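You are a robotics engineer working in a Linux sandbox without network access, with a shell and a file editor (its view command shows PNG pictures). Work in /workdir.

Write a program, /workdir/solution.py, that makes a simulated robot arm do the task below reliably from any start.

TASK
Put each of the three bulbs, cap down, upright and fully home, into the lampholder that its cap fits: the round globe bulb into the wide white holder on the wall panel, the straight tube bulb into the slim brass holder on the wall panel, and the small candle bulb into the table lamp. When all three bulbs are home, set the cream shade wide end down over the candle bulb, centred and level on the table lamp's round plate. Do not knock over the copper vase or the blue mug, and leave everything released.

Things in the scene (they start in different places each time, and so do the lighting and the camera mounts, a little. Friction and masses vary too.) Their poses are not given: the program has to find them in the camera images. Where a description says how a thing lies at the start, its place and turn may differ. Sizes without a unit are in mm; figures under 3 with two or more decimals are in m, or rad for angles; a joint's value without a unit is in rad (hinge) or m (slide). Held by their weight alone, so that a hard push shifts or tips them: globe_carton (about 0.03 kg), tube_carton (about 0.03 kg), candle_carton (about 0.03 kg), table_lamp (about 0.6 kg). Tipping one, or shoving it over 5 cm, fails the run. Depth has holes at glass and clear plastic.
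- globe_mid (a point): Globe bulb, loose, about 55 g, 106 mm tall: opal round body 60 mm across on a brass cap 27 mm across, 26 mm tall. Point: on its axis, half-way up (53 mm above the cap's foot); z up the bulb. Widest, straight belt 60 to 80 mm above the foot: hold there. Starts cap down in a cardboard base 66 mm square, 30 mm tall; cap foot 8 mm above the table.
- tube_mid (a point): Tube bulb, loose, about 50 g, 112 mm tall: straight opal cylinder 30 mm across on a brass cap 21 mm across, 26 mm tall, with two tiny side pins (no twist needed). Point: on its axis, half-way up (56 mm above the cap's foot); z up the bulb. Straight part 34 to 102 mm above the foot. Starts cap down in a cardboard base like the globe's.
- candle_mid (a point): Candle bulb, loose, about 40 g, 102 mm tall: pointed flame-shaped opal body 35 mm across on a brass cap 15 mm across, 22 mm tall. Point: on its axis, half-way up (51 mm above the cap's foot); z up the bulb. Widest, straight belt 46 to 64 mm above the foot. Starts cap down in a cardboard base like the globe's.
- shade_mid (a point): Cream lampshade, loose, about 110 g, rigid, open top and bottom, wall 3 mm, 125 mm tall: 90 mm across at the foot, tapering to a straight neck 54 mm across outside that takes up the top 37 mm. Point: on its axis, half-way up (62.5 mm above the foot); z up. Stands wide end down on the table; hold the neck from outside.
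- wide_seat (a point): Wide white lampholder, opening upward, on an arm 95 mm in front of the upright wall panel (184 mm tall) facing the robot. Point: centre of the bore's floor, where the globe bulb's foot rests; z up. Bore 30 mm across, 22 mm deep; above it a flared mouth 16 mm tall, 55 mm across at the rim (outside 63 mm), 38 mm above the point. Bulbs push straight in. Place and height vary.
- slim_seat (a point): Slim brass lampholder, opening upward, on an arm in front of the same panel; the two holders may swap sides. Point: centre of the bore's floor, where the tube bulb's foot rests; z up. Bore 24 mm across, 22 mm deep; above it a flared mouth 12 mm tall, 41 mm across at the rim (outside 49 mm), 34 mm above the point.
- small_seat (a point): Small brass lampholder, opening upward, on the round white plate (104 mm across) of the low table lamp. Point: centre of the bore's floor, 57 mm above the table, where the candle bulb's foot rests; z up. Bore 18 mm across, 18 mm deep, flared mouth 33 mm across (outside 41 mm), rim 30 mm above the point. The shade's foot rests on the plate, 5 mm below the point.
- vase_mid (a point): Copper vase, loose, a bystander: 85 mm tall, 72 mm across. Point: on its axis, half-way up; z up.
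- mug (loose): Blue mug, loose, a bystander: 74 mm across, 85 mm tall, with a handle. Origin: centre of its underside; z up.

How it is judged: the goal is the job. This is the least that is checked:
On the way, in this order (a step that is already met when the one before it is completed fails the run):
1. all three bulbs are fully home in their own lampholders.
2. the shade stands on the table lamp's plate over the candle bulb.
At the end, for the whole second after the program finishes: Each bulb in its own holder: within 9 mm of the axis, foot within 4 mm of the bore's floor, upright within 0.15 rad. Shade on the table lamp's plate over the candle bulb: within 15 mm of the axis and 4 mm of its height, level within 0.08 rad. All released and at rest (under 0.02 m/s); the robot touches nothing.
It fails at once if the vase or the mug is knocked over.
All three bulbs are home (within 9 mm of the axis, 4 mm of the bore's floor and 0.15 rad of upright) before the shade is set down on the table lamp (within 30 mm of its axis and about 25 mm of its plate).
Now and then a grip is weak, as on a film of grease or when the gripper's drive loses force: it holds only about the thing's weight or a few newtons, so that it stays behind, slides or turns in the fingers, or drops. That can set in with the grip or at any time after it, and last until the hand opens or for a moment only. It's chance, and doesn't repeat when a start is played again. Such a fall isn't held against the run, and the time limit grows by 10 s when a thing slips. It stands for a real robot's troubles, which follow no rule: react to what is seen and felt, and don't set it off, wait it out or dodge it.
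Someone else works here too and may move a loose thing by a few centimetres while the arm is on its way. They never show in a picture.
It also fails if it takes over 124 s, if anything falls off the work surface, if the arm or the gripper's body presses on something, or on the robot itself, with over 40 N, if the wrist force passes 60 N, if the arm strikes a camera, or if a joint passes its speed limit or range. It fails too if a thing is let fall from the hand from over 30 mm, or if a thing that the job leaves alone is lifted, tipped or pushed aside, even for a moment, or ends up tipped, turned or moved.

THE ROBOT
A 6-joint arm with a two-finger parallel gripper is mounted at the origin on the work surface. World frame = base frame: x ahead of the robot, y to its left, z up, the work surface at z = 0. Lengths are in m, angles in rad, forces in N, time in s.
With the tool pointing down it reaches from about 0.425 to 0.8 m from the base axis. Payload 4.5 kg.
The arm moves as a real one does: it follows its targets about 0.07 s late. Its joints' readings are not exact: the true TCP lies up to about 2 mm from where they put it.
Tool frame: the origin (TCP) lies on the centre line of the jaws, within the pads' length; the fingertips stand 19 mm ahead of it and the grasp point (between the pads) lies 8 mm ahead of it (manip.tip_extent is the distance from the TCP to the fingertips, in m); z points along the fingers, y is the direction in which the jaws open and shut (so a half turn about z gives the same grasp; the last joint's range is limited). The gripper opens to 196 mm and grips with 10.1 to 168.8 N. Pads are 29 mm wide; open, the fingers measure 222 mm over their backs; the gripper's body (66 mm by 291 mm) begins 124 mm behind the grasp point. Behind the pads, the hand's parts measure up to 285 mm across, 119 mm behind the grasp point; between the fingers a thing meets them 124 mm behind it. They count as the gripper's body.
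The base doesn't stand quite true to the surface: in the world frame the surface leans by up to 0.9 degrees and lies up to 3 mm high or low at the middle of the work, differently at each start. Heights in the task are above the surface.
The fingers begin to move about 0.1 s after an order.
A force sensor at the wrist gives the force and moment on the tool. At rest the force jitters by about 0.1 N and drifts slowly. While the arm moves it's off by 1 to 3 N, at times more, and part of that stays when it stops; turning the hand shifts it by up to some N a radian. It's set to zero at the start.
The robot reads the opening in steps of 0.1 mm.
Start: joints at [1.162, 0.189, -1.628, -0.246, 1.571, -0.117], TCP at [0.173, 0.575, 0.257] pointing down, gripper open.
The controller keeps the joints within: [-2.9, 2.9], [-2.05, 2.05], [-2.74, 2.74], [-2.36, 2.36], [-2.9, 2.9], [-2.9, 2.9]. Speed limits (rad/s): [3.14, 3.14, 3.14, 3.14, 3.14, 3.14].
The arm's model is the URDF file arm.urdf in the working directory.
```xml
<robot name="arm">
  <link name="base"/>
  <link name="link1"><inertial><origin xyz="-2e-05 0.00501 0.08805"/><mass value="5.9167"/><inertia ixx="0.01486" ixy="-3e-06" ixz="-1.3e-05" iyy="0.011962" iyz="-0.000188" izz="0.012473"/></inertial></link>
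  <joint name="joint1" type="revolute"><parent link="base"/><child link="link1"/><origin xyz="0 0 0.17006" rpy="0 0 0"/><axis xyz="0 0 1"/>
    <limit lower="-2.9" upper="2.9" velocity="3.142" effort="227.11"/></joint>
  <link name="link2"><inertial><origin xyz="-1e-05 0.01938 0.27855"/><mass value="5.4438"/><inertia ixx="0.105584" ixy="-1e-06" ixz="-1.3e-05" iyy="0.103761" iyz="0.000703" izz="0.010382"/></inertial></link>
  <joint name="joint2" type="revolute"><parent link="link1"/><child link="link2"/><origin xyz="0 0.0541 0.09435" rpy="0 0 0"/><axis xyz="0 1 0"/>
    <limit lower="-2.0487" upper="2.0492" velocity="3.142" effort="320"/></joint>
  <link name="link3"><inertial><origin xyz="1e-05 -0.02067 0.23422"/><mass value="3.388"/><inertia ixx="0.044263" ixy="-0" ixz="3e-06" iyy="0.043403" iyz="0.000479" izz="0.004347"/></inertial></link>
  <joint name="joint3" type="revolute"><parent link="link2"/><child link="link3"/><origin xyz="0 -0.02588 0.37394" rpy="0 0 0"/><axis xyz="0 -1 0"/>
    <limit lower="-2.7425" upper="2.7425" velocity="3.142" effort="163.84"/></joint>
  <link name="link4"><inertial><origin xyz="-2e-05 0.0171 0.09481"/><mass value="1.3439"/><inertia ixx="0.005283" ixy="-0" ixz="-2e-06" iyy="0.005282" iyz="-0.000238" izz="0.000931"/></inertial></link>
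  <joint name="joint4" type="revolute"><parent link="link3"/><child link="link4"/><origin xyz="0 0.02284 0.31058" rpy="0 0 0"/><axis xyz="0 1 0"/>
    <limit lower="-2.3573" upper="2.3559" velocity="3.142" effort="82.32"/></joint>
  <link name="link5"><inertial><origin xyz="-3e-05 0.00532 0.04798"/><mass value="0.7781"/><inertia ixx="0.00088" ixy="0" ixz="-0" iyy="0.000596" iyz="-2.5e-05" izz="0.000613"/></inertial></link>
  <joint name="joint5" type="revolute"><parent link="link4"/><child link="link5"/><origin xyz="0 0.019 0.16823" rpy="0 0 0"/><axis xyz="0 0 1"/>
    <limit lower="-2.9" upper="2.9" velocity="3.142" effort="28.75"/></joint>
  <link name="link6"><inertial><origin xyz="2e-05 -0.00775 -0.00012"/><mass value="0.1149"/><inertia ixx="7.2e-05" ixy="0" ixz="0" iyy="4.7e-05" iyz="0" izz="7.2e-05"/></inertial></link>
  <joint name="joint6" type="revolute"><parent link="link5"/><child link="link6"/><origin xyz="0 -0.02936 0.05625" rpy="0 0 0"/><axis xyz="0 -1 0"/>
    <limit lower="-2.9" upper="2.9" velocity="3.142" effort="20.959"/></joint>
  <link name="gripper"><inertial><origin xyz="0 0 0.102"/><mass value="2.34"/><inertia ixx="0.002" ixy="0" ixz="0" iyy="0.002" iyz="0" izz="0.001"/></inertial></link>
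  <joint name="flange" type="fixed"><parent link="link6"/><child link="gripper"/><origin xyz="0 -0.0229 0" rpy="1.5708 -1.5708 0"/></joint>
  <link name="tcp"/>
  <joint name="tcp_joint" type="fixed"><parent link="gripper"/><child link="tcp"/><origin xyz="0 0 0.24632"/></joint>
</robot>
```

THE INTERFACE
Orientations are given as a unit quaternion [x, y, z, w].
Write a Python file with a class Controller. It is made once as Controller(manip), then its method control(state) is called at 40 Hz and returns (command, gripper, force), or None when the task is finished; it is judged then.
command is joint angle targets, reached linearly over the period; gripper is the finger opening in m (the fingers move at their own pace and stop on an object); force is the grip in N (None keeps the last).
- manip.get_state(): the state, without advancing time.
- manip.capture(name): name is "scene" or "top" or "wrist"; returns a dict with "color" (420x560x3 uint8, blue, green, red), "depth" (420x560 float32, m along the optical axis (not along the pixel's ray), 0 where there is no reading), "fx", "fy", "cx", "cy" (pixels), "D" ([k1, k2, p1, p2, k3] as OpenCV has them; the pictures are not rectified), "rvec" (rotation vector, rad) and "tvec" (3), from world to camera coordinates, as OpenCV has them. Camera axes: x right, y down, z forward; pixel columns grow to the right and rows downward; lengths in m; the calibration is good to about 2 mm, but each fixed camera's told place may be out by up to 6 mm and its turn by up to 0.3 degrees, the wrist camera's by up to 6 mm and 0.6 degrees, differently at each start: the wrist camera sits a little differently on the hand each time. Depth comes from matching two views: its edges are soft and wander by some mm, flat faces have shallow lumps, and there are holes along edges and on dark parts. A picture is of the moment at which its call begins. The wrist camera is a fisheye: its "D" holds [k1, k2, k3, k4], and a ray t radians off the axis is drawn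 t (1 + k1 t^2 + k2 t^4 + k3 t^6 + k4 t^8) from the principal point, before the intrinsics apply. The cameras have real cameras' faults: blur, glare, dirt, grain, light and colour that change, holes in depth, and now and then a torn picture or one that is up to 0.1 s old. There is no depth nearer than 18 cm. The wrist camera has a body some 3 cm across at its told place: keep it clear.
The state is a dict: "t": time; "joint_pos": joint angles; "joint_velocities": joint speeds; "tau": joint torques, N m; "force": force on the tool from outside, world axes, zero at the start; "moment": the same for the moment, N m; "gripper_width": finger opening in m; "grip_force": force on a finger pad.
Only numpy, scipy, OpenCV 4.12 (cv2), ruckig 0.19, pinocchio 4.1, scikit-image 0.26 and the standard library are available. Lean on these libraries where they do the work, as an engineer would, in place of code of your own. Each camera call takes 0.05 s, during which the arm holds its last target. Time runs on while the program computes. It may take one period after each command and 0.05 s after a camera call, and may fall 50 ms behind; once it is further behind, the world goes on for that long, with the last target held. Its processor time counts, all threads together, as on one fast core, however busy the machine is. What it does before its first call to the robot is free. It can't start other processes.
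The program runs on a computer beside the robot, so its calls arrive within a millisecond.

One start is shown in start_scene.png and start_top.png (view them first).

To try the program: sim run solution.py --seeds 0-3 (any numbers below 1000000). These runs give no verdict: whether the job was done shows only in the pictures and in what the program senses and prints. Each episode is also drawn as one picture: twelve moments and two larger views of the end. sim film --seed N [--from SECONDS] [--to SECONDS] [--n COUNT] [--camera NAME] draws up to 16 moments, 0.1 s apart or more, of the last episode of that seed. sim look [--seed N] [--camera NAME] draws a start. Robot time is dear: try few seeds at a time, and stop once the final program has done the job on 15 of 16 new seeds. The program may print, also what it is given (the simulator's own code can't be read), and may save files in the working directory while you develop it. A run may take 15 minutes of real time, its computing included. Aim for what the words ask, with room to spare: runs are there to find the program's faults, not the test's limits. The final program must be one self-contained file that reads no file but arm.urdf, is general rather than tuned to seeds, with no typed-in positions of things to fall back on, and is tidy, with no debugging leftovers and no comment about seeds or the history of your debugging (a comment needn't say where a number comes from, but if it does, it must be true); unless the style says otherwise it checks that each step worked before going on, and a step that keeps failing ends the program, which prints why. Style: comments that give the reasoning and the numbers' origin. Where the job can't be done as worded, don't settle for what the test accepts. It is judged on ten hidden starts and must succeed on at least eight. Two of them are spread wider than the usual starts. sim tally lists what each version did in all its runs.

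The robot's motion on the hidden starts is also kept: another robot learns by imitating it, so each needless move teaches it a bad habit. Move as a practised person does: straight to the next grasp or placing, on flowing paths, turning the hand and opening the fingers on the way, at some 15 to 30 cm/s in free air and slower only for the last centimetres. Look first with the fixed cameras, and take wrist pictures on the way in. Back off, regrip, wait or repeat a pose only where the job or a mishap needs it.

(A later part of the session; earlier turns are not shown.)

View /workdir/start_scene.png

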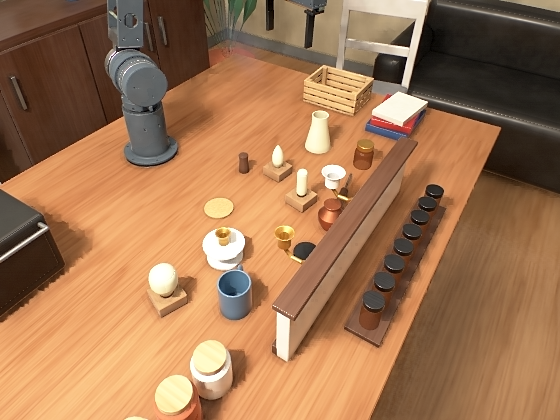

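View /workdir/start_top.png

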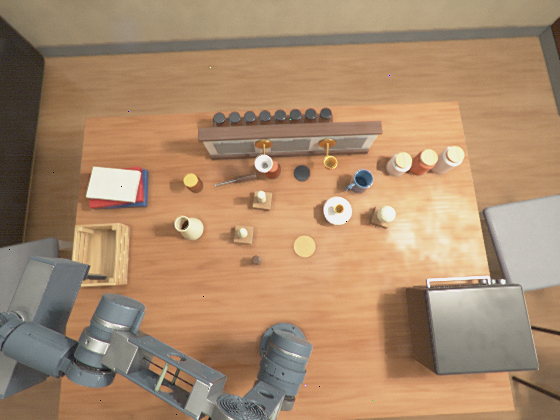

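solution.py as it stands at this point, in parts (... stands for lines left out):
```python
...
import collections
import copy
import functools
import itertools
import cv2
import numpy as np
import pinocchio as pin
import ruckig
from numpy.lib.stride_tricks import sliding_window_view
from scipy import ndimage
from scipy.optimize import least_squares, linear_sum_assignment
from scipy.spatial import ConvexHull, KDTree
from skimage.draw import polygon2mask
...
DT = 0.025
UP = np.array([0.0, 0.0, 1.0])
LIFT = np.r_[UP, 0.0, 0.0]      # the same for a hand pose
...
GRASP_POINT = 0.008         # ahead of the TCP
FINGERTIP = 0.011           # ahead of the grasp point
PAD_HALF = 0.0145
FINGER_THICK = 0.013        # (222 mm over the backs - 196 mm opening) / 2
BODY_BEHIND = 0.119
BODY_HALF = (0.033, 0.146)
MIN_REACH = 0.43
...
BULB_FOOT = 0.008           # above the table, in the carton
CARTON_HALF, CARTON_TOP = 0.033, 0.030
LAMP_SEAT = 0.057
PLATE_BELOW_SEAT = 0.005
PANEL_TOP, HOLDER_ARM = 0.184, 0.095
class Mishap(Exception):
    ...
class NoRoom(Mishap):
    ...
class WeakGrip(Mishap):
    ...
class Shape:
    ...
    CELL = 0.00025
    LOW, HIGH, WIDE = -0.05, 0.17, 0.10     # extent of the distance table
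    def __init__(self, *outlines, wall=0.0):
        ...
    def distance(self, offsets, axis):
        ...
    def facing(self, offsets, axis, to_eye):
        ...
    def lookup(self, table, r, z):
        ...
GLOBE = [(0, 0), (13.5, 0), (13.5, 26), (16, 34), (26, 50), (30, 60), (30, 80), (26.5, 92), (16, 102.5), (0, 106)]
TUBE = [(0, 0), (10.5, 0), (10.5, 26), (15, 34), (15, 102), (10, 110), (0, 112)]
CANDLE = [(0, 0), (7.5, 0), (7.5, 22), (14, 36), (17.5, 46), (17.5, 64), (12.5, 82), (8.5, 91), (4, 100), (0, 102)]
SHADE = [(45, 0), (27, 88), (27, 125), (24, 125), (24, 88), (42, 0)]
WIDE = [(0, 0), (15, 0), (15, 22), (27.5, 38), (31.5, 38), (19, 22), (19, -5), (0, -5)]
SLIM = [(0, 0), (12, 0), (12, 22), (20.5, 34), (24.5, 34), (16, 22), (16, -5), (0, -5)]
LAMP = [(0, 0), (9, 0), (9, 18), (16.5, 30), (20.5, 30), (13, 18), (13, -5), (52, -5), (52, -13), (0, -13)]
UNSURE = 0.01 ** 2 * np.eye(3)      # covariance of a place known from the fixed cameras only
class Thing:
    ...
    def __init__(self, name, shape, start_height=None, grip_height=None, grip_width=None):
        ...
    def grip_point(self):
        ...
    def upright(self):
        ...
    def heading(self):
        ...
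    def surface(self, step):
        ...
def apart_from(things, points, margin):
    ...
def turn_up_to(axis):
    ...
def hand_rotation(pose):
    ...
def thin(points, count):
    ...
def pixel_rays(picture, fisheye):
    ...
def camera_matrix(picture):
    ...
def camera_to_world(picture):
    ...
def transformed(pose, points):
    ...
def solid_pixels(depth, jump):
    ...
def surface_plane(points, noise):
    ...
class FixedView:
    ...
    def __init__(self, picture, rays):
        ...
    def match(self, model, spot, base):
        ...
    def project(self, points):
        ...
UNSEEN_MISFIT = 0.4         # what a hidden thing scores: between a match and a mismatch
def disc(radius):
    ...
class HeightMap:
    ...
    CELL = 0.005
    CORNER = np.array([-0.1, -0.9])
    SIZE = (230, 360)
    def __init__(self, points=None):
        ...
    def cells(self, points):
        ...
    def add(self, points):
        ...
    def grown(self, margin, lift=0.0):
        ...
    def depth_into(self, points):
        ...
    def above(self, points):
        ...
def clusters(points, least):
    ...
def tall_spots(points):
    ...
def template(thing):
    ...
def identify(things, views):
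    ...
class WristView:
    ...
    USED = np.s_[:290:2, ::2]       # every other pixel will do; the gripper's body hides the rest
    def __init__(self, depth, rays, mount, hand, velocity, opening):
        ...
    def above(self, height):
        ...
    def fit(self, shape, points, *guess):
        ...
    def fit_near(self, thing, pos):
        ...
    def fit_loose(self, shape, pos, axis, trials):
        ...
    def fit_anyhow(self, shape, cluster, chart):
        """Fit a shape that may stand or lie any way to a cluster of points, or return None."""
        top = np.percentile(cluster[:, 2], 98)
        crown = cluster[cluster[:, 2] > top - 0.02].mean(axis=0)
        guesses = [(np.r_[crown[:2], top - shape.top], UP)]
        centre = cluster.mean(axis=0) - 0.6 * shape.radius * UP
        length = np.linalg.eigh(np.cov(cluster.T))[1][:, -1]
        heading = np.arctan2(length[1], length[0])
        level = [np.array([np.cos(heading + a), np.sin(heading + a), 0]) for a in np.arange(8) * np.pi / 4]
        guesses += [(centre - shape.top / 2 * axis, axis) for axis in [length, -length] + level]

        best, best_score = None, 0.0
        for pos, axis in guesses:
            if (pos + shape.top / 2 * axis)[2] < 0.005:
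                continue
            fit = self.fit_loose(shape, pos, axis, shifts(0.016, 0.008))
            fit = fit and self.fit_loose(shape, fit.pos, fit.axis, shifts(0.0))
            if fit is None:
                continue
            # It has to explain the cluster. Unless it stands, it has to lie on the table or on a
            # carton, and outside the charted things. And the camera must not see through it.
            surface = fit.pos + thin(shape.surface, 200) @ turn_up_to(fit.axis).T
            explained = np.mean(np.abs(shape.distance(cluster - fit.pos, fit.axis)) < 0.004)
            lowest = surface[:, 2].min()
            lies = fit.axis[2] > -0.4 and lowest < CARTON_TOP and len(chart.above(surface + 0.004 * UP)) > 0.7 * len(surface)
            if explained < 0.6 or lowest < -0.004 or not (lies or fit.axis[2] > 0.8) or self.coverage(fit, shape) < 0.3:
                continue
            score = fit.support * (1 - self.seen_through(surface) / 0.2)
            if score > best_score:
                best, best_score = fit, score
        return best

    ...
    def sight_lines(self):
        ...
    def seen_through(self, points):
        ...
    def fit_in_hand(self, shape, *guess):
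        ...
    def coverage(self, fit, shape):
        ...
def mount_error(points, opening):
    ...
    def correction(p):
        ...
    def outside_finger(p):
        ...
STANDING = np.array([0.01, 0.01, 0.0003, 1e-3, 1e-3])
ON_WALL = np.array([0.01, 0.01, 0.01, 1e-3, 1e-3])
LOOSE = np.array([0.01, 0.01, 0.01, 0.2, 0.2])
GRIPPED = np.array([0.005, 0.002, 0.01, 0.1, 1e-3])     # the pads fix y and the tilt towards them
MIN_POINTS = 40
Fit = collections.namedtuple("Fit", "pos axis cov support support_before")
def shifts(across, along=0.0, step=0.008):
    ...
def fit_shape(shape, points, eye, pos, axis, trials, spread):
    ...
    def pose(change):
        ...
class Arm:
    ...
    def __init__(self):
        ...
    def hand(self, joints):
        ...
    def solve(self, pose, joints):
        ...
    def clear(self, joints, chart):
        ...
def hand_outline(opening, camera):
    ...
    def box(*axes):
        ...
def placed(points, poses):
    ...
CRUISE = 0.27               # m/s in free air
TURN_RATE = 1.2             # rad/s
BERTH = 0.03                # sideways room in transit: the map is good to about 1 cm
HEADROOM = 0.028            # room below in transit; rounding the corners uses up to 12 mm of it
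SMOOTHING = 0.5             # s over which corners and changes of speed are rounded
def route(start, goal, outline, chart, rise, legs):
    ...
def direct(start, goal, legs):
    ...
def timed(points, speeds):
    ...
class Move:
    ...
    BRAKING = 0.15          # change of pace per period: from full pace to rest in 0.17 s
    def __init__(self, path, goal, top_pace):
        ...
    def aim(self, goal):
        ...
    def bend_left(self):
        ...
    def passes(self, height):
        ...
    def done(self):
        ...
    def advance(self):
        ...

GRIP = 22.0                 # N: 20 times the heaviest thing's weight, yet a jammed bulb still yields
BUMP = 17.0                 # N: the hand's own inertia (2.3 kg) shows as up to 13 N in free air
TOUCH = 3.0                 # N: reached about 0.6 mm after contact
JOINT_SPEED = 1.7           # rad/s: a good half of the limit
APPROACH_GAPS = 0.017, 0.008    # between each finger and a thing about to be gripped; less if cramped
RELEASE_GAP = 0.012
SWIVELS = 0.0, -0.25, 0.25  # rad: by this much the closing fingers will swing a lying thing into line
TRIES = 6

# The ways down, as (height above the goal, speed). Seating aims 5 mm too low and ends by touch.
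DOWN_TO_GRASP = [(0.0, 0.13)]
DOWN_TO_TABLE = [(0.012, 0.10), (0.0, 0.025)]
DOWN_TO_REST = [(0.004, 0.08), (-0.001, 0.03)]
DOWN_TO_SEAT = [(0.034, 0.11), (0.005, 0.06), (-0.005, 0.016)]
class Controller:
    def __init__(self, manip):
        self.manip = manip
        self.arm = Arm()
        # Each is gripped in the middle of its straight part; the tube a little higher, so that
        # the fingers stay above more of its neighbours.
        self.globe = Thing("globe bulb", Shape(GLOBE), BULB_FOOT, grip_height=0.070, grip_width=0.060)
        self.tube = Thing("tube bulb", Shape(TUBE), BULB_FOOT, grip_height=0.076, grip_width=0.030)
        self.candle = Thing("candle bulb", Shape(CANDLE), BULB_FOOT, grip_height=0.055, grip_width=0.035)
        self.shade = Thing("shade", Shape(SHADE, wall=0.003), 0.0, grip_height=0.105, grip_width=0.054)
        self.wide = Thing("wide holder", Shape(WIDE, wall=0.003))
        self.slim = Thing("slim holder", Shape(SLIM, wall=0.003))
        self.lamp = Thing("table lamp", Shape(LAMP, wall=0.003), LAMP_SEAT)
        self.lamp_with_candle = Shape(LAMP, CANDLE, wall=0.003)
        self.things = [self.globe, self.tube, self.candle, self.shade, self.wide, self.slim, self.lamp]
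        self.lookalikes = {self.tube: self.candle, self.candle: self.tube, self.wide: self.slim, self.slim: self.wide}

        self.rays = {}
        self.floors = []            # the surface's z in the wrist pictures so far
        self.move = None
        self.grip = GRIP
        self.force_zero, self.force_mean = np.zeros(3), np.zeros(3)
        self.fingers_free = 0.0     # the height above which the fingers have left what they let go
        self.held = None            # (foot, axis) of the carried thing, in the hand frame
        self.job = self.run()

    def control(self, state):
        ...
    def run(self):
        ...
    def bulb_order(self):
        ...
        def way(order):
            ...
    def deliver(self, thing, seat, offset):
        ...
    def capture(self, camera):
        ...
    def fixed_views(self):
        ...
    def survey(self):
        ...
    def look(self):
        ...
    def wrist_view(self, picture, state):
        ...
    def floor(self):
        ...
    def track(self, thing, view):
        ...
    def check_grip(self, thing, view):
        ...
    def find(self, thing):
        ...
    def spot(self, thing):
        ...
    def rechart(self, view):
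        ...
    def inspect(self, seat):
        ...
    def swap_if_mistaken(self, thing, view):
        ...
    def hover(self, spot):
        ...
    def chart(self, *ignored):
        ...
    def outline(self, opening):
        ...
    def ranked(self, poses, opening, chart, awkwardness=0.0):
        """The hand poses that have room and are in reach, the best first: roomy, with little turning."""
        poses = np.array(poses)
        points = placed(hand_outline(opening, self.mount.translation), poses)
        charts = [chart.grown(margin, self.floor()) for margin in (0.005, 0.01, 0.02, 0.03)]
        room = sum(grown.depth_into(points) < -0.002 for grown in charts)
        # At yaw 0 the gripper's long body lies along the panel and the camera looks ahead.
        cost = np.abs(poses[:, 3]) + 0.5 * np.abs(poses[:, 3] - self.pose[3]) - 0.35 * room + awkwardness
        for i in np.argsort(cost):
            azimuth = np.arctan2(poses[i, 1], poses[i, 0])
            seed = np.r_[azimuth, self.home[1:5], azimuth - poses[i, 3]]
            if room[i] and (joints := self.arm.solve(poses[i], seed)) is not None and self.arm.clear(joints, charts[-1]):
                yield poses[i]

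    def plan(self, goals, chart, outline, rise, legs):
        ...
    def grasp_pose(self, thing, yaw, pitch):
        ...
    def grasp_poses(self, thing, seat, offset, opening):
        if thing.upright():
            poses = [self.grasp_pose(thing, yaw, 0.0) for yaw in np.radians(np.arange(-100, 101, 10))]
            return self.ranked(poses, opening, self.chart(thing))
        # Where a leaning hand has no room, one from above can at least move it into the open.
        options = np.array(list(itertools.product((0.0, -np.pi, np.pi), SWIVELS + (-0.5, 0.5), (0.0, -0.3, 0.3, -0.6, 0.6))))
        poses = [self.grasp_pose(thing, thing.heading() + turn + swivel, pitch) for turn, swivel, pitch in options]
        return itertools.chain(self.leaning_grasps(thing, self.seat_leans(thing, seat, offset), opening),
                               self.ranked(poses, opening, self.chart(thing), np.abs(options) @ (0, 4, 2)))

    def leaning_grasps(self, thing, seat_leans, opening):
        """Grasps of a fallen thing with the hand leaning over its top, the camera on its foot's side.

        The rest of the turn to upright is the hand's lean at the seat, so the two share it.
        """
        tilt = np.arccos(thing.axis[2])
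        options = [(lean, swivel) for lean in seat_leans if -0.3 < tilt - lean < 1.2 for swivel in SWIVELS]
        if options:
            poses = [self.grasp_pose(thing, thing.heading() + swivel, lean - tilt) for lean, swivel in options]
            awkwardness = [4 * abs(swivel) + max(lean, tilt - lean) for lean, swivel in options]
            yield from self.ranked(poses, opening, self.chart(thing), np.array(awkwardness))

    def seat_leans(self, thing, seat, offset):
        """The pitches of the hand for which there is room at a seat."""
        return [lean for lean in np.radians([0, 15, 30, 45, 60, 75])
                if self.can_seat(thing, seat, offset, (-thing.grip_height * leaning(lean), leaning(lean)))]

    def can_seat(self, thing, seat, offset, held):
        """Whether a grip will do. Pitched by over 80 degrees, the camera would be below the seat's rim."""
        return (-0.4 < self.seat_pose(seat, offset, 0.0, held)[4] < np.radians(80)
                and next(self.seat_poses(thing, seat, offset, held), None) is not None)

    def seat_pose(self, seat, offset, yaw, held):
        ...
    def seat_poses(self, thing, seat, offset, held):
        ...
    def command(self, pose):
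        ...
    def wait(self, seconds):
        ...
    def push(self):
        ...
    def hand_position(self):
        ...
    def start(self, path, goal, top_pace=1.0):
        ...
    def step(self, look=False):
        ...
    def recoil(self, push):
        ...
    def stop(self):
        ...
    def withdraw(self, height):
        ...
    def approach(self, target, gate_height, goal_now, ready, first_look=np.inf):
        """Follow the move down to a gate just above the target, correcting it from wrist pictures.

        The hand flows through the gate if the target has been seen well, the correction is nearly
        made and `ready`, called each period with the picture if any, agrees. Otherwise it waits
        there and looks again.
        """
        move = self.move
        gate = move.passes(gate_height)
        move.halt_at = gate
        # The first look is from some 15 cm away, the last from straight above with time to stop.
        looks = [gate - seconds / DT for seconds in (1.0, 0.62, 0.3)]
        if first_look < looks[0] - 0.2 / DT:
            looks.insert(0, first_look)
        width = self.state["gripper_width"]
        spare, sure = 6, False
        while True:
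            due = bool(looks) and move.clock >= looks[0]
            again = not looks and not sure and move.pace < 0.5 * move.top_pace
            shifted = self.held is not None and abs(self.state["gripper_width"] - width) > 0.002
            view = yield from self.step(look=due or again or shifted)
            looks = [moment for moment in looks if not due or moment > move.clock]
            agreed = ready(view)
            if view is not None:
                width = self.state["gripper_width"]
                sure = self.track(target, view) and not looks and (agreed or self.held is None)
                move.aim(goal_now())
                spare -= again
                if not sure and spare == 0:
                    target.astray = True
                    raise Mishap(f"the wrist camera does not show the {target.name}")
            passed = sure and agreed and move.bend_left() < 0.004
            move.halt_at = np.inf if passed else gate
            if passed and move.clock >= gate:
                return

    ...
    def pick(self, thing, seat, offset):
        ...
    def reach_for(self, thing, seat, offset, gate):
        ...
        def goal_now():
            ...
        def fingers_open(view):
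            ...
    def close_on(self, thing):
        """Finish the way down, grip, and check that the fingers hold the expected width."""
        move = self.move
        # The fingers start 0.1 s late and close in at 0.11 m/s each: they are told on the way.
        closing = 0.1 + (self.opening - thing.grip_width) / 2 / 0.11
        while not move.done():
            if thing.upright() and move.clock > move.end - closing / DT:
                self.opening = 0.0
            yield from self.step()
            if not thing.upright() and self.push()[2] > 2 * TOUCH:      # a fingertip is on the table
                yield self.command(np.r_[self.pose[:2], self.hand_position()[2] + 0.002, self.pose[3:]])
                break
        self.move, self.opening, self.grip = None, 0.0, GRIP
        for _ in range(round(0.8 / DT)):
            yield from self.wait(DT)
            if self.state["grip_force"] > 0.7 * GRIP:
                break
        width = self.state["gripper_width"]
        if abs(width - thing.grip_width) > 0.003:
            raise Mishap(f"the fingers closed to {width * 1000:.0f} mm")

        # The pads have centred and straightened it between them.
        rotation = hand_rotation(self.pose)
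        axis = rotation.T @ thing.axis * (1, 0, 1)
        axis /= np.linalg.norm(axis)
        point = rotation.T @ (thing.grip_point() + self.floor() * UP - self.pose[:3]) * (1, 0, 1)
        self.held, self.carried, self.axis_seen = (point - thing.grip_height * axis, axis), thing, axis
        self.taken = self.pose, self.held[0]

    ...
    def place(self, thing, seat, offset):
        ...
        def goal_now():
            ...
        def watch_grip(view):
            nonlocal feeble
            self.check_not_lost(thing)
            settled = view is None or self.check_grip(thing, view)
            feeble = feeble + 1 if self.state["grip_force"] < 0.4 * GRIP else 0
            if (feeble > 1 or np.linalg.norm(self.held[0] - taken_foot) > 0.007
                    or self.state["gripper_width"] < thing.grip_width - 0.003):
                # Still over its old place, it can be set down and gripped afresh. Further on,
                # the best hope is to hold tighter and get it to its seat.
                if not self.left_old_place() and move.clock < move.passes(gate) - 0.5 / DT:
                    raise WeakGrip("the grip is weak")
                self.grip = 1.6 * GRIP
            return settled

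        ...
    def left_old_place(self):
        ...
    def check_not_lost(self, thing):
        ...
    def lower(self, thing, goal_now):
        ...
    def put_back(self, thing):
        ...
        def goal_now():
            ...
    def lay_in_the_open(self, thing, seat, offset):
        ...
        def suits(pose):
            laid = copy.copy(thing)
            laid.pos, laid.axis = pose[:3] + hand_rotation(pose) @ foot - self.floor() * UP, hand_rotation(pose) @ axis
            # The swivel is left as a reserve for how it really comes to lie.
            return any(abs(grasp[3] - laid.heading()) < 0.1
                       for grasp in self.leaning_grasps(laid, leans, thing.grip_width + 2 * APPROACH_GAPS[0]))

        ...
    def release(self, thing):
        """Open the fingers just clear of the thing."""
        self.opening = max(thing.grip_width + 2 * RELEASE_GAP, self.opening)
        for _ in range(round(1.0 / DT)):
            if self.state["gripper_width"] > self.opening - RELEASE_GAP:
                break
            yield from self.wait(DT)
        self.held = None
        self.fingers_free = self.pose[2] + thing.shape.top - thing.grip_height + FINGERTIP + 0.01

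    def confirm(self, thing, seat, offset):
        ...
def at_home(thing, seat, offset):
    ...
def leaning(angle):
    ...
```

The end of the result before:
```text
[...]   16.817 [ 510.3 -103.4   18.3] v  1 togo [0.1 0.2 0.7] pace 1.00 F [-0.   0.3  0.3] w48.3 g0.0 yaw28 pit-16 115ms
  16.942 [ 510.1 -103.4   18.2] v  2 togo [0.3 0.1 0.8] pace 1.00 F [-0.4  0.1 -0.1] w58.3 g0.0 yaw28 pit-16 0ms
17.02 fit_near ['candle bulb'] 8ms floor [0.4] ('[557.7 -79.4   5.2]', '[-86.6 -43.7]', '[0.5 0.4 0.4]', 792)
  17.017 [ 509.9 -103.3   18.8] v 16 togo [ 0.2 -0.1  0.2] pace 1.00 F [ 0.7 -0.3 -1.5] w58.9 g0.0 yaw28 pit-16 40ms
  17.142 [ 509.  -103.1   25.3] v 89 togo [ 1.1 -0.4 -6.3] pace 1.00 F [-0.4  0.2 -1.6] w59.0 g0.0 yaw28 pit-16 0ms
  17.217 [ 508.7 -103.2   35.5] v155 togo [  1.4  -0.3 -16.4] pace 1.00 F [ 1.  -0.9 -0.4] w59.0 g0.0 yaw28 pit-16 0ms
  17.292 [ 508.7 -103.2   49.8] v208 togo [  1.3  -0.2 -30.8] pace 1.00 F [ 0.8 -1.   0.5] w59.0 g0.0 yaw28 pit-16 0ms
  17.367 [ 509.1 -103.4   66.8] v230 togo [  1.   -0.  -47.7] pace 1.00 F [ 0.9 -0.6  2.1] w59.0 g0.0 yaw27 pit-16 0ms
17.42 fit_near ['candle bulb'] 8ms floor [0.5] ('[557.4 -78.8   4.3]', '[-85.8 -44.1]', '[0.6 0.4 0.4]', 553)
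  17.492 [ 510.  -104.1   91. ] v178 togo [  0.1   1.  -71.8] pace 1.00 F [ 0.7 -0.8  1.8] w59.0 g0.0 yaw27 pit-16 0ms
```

```bash
cd /workdir && cat > /tmp/e.py <<'E'
exec(open('dev/ed.py').read())
rep('''SWIVELS = 0.0, -0.25, 0.25  # rad: by this much the closing fingers will swing a lying thing into line
''','')
rep('TRIES = 6','TRIES = 8')
between('''        # Where a leaning hand has no room, one from above''','''    def leaning_grasps''','''        # Where a leaning hand has no room, any grip, even askew, can move it into the open.
        options = np.array(list(itertools.product((0, -np.pi, np.pi), *[(0, -0.25, 0.25, -0.5, 0.5)] * 2)))
        poses = [self.grasp_pose(thing, thing.heading() + turn + skew, pitch) for turn, skew, pitch in options]
        return itertools.chain(self.leaning_grasps(thing, self.seat_leans(thing, seat, offset), opening),
                               self.ranked(poses, opening, self.chart(thing), np.abs(options) @ (0, 4, 2)))

''')
between('''        options = [(lean, swivel) for lean''','''    def seat_leans''','''        leans = np.array([lean for lean in seat_leans if -0.3 < tilt - lean < 1.2])
        if len(leans):
            poses = [self.grasp_pose(thing, thing.heading(), lean - tilt) for lean in leans]
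            yield from self.ranked(poses, opening, self.chart(thing), np.maximum(leans, tilt - leans))

''')
rep('''        """Whether a grip will do. Pitched by over 80 degrees, the camera would be below the seat's rim."""
        return (-0.4 < self.seat_pose(seat, offset, 0.0, held)[4] < np.radians(80)
''','''        """Whether a grip will do: not askew, with the camera above the seat's rim, and with room."""
        return (abs(held[1][1]) < 0.05 and -0.4 < self.seat_pose(seat, offset, 0.0, held)[4] < np.radians(80)
''')
between('''        width = self.state["gripper_width"]
        if abs(width - thing.grip_width) > 0.003:''','''        axis /= np.linalg.norm(axis)
''','''
        # The pads centre it. One that lies askew they may straighten, or friction may lock it
        # between their edges, wider by about 50 mm per radian.
        rotation = hand_rotation(self.pose)
        axis = rotation.T @ thing.axis
        excess = self.state["gripper_width"] - thing.grip_width
        if not -0.003 < excess < 0.003 + 0.05 * abs(axis[1]):
            raise Mishap(f"the fingers closed to {self.state['gripper_width'] * 1000:.0f} mm")
        if excess < 0.003:
            axis[1] = 0.0
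''')
rep('''            # The swivel is left as a reserve for how it really comes to lie.
            return any(abs(grasp[3] - laid.heading()) < 0.1
                       for grasp in self.leaning_grasps(laid, leans, thing.grip_width + 2 * APPROACH_GAPS[0]))
''','''            return next(self.leaning_grasps(laid, leans, thing.grip_width + 2 * APPROACH_GAPS[0]), None) is not None
''')
rep('''        self.opening = max(thing.grip_width + 2 * RELEASE_GAP, self.opening)
''','''        if self.opening == 0:
            self.opening = max(thing.grip_width, self.state["gripper_width"]) + 2 * RELEASE_GAP
''')
rep('''            if (feeble > 1 or np.linalg.norm(self.held[0] - taken_foot) > 0.007
                    or self.state["gripper_width"] < thing.grip_width - 0.003):
''','''            # Where a fallen thing sits along its length is known less well at the grasp.
            slid = np.linalg.norm(self.held[0] - taken_foot) > (0.015 if thing.disturbed else 0.007)
            if feeble > 1 or slid or self.state["gripper_width"] < thing.grip_width - 0.003:
''')
rep('''            lies = fit.axis[2] > -0.4 and lowest < CARTON_TOP and len(chart.above(surface + 0.004 * UP)) > 0.7 * len(surface)
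            if explained < 0.6 or lowest < -0.004 or not (lies or fit.axis[2] > 0.8) or self.coverage(fit, shape) < 0.3:
''','''            outside = len(chart.above(surface + 0.004 * UP)) > 0.7 * len(surface)
            rests = fit.axis[2] > 0.8 or (fit.axis[2] > -0.4 and lowest < CARTON_TOP and outside)
            if explained < 0.6 or lowest < -0.004 or not rests or self.coverage(fit, shape) < 0.3:
''')
rep('''        self.held = None            # (foot, axis) of the carried thing, in the hand frame
''','''        self.carried = None
        self.held = None            # (foot, axis) of the carried thing, in the hand frame
        self.axis_seen = None       # its axis in the last picture
        self.taken = None           # the hand's pose at the grasp, and the foot in the hand then
''')
rep('''        self.rays = {}
''','''        self.state = None
        self.home = None            # the joints at the start: the arm's posture is kept
        self.joints = self.pose = self.opening = None       # as last commanded
        self.told_mount = self.mount = None                 # the wrist camera in the hand frame
        self.clutter = None         # heights of all that is not a thing of the job
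        self.rays = {}
''')
rep('''        self.grip = GRIP
        self.force_zero,''','''        self.grip, self.bump_limit = GRIP, BUMP
        self.force_zero,''')
save()
E
python3 /tmp/e.py; awk 'length>120{print FILENAME": "FNR": "length}' solution.py; python3 -m pyflakes solution.py 2>&1 | head; python3 - <<'E'
import ast,re
s=open('/workdir/solution.py').read();t=ast.parse(s)
names=[n.name for n in ast.walk(t) if isinstance(n,(ast.FunctionDef,ast.ClassDef))]+[x.id for n in t.body if isinstance(n,ast.Assign) for tg in n.targets for x in ast.walk(tg) if isinstance(x,ast.Name)]+[(a.asname or a.name) for n in t.body if isinstance(n,(ast.Import,ast.ImportFrom)) for a in n.names]
print([n for n in names if len(re.findall(r'\b'+n+r'\b',s))<2])
E
cd dev; OMP_NUM_THREADS=1 python3 t12.py 8 11 | tail -8 | cut -c1-70; sed -n '/def close_on/,/def place/p' ../solution.py
```

```text
solution.py: 1111: 121
['Controller', 'control']
8 globe bulb {'none': 5, 'direct': 7, 'relay': 2} [[451.0, 45.0, 1.0],
8 tube bulb {'relay': 2, 'direct': 3, 'none': 9} [[470.0, -332.0, 144.
8 candle bulb {'direct': 5, 'relay': 4, 'none': 5} [[402.0, 8.0, 32.0]
8 shade {'relay': 10, 'none': 3, 'direct': 1} [[550.0, -79.0, -187.0],
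11 globe bulb {'none': 6, 'relay': 4, 'direct': 4} [[517.0, -13.0, 147
11 tube bulb {'relay': 6, 'none': 7, 'direct': 1} [[579.0, -69.0, 98.0
11 candle bulb {'relay': 6, 'direct': 7, 'none': 1} [[569.0, -5.0, 44.
11 shade {'relay': 11, 'direct': 2, 'none': 1} [[443.0, 93.0, 53.0]]
    def close_on(self, thing):
        """Finish the way down, grip, and check that the fingers hold the expected width."""
        move = self.move
        # The fingers start 0.1 s late and close in at 0.11 m/s each: they are told on the way.
        closing = 0.1 + (self.opening - thing.grip_width) / 2 / 0.11
        while not move.done():
            if thing.upright() and move.clock > move.end - closing / DT:
                self.opening = 0.0
            yield from self.step()
            if not thing.upright() and self.push()[2] > 2 * TOUCH:      # a fingertip is on the table
                yield self.command(np.r_[self.pose[:2], self.hand_position()[2] + 0.002, self.pose[3:]])
                break
        self.move, self.opening, self.grip = None, 0.0, GRIP
        for _ in range(round(0.8 / DT)):
            yield from self.wait(DT)
            if self.state["grip_force"] > 0.7 * GRIP:
                break

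        # The pads centre it. One that lies askew they may straighten, or friction may lock it
        # between their edges, wider by about 50 mm per radian.
        rotation = hand_rotation(self.pose)
        axis = rotation.T @ thing.axis
        excess = self.state["gripper_width"] - thing.grip_width
        if not -0.003 < excess < 0.003 + 0.05 * abs(axis[1]):
            raise Mishap(f"the fingers closed to {self.state['gripper_width'] * 1000:.0f} mm")
        if excess < 0.003:
            axis[1] = 0.0
        axis /= np.linalg.norm(axis)
        point = rotation.T @ (thing.grip_point() + self.floor() * UP - self.pose[:3]) * (1, 0, 1)
        self.held, self.carried, self.axis_seen = (point - thing.grip_height * axis, axis), thing, axis
        self.taken = self.pose, self.held[0]

    # ------------------------------------------------------------ placing

    def place(self, thing, seat, offset):
```

```bash
cd /workdir && cat > /tmp/e.py <<'E'
exec(open('dev/ed.py').read())
rep('''            if room[i] and (joints := self.arm.solve(poses[i], seed)) is not None and self.arm.clear(joints, charts[-1]):
''','''            joints = self.arm.solve(poses[i], guess) if room[i] else None
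            if joints is not None and self.arm.clear(joints, charts[-1]):
''')
rep('''            seed = np.r_[azimuth''','''            guess = np.r_[azimuth''')
save()
E
python3 /tmp/e.py; grep -n -i "seed\|debug" solution.py; sim run solution.py --seeds 100-103
```

```text
seed 100: ran (29.16 s, 0.36 s of it while the program computed)
  peaks (forces smoothed over 0.04 s; joint_speed as a share of its limit): {'wrist_N': 7.99, 'joint_speed': 0.42}
  printed:
    Done: three bulbs home and the shade on the lamp.
seed 101: ran (28.23 s, 0.43 s of it while the program computed)
  peaks (forces smoothed over 0.04 s; joint_speed as a share of its limit): {'wrist_N': 8.71, 'joint_speed': 0.36}
  printed:
    Done: three bulbs home and the shade on the lamp.
seed 102: ran (27.72 s, 0.29 s of it while the program computed)
  peaks (forces smoothed over 0.04 s; joint_speed as a share of its limit): {'wrist_N': 7.77, 'joint_speed': 0.34}; upsets: ['table_lamp was moved 26 mm at 10.8 s']
  printed:
    Done: three bulbs home and the shade on the lamp.
seed 103: ran (29.3 s, 0.4 s of it while the program computed)
  peaks (forces smoothed over 0.04 s; joint_speed as a share of its limit): {'wrist_N': 7.71, 'joint_speed': 0.42}; upsets: ['table_lamp was moved 18 mm at 2.2 s']
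  printed:
    Done: three bulbs home and the shade on the lamp.
seed 100 drawn, picture: /workdir/pics/film_35_100.png
seed 101 drawn, picture: /workdir/pics/film_35_101.png
seed 102 drawn, picture: /workdir/pics/film_35_102.png
seed 103 drawn, picture: /workdir/pics/film_35_103.png
4 run
```

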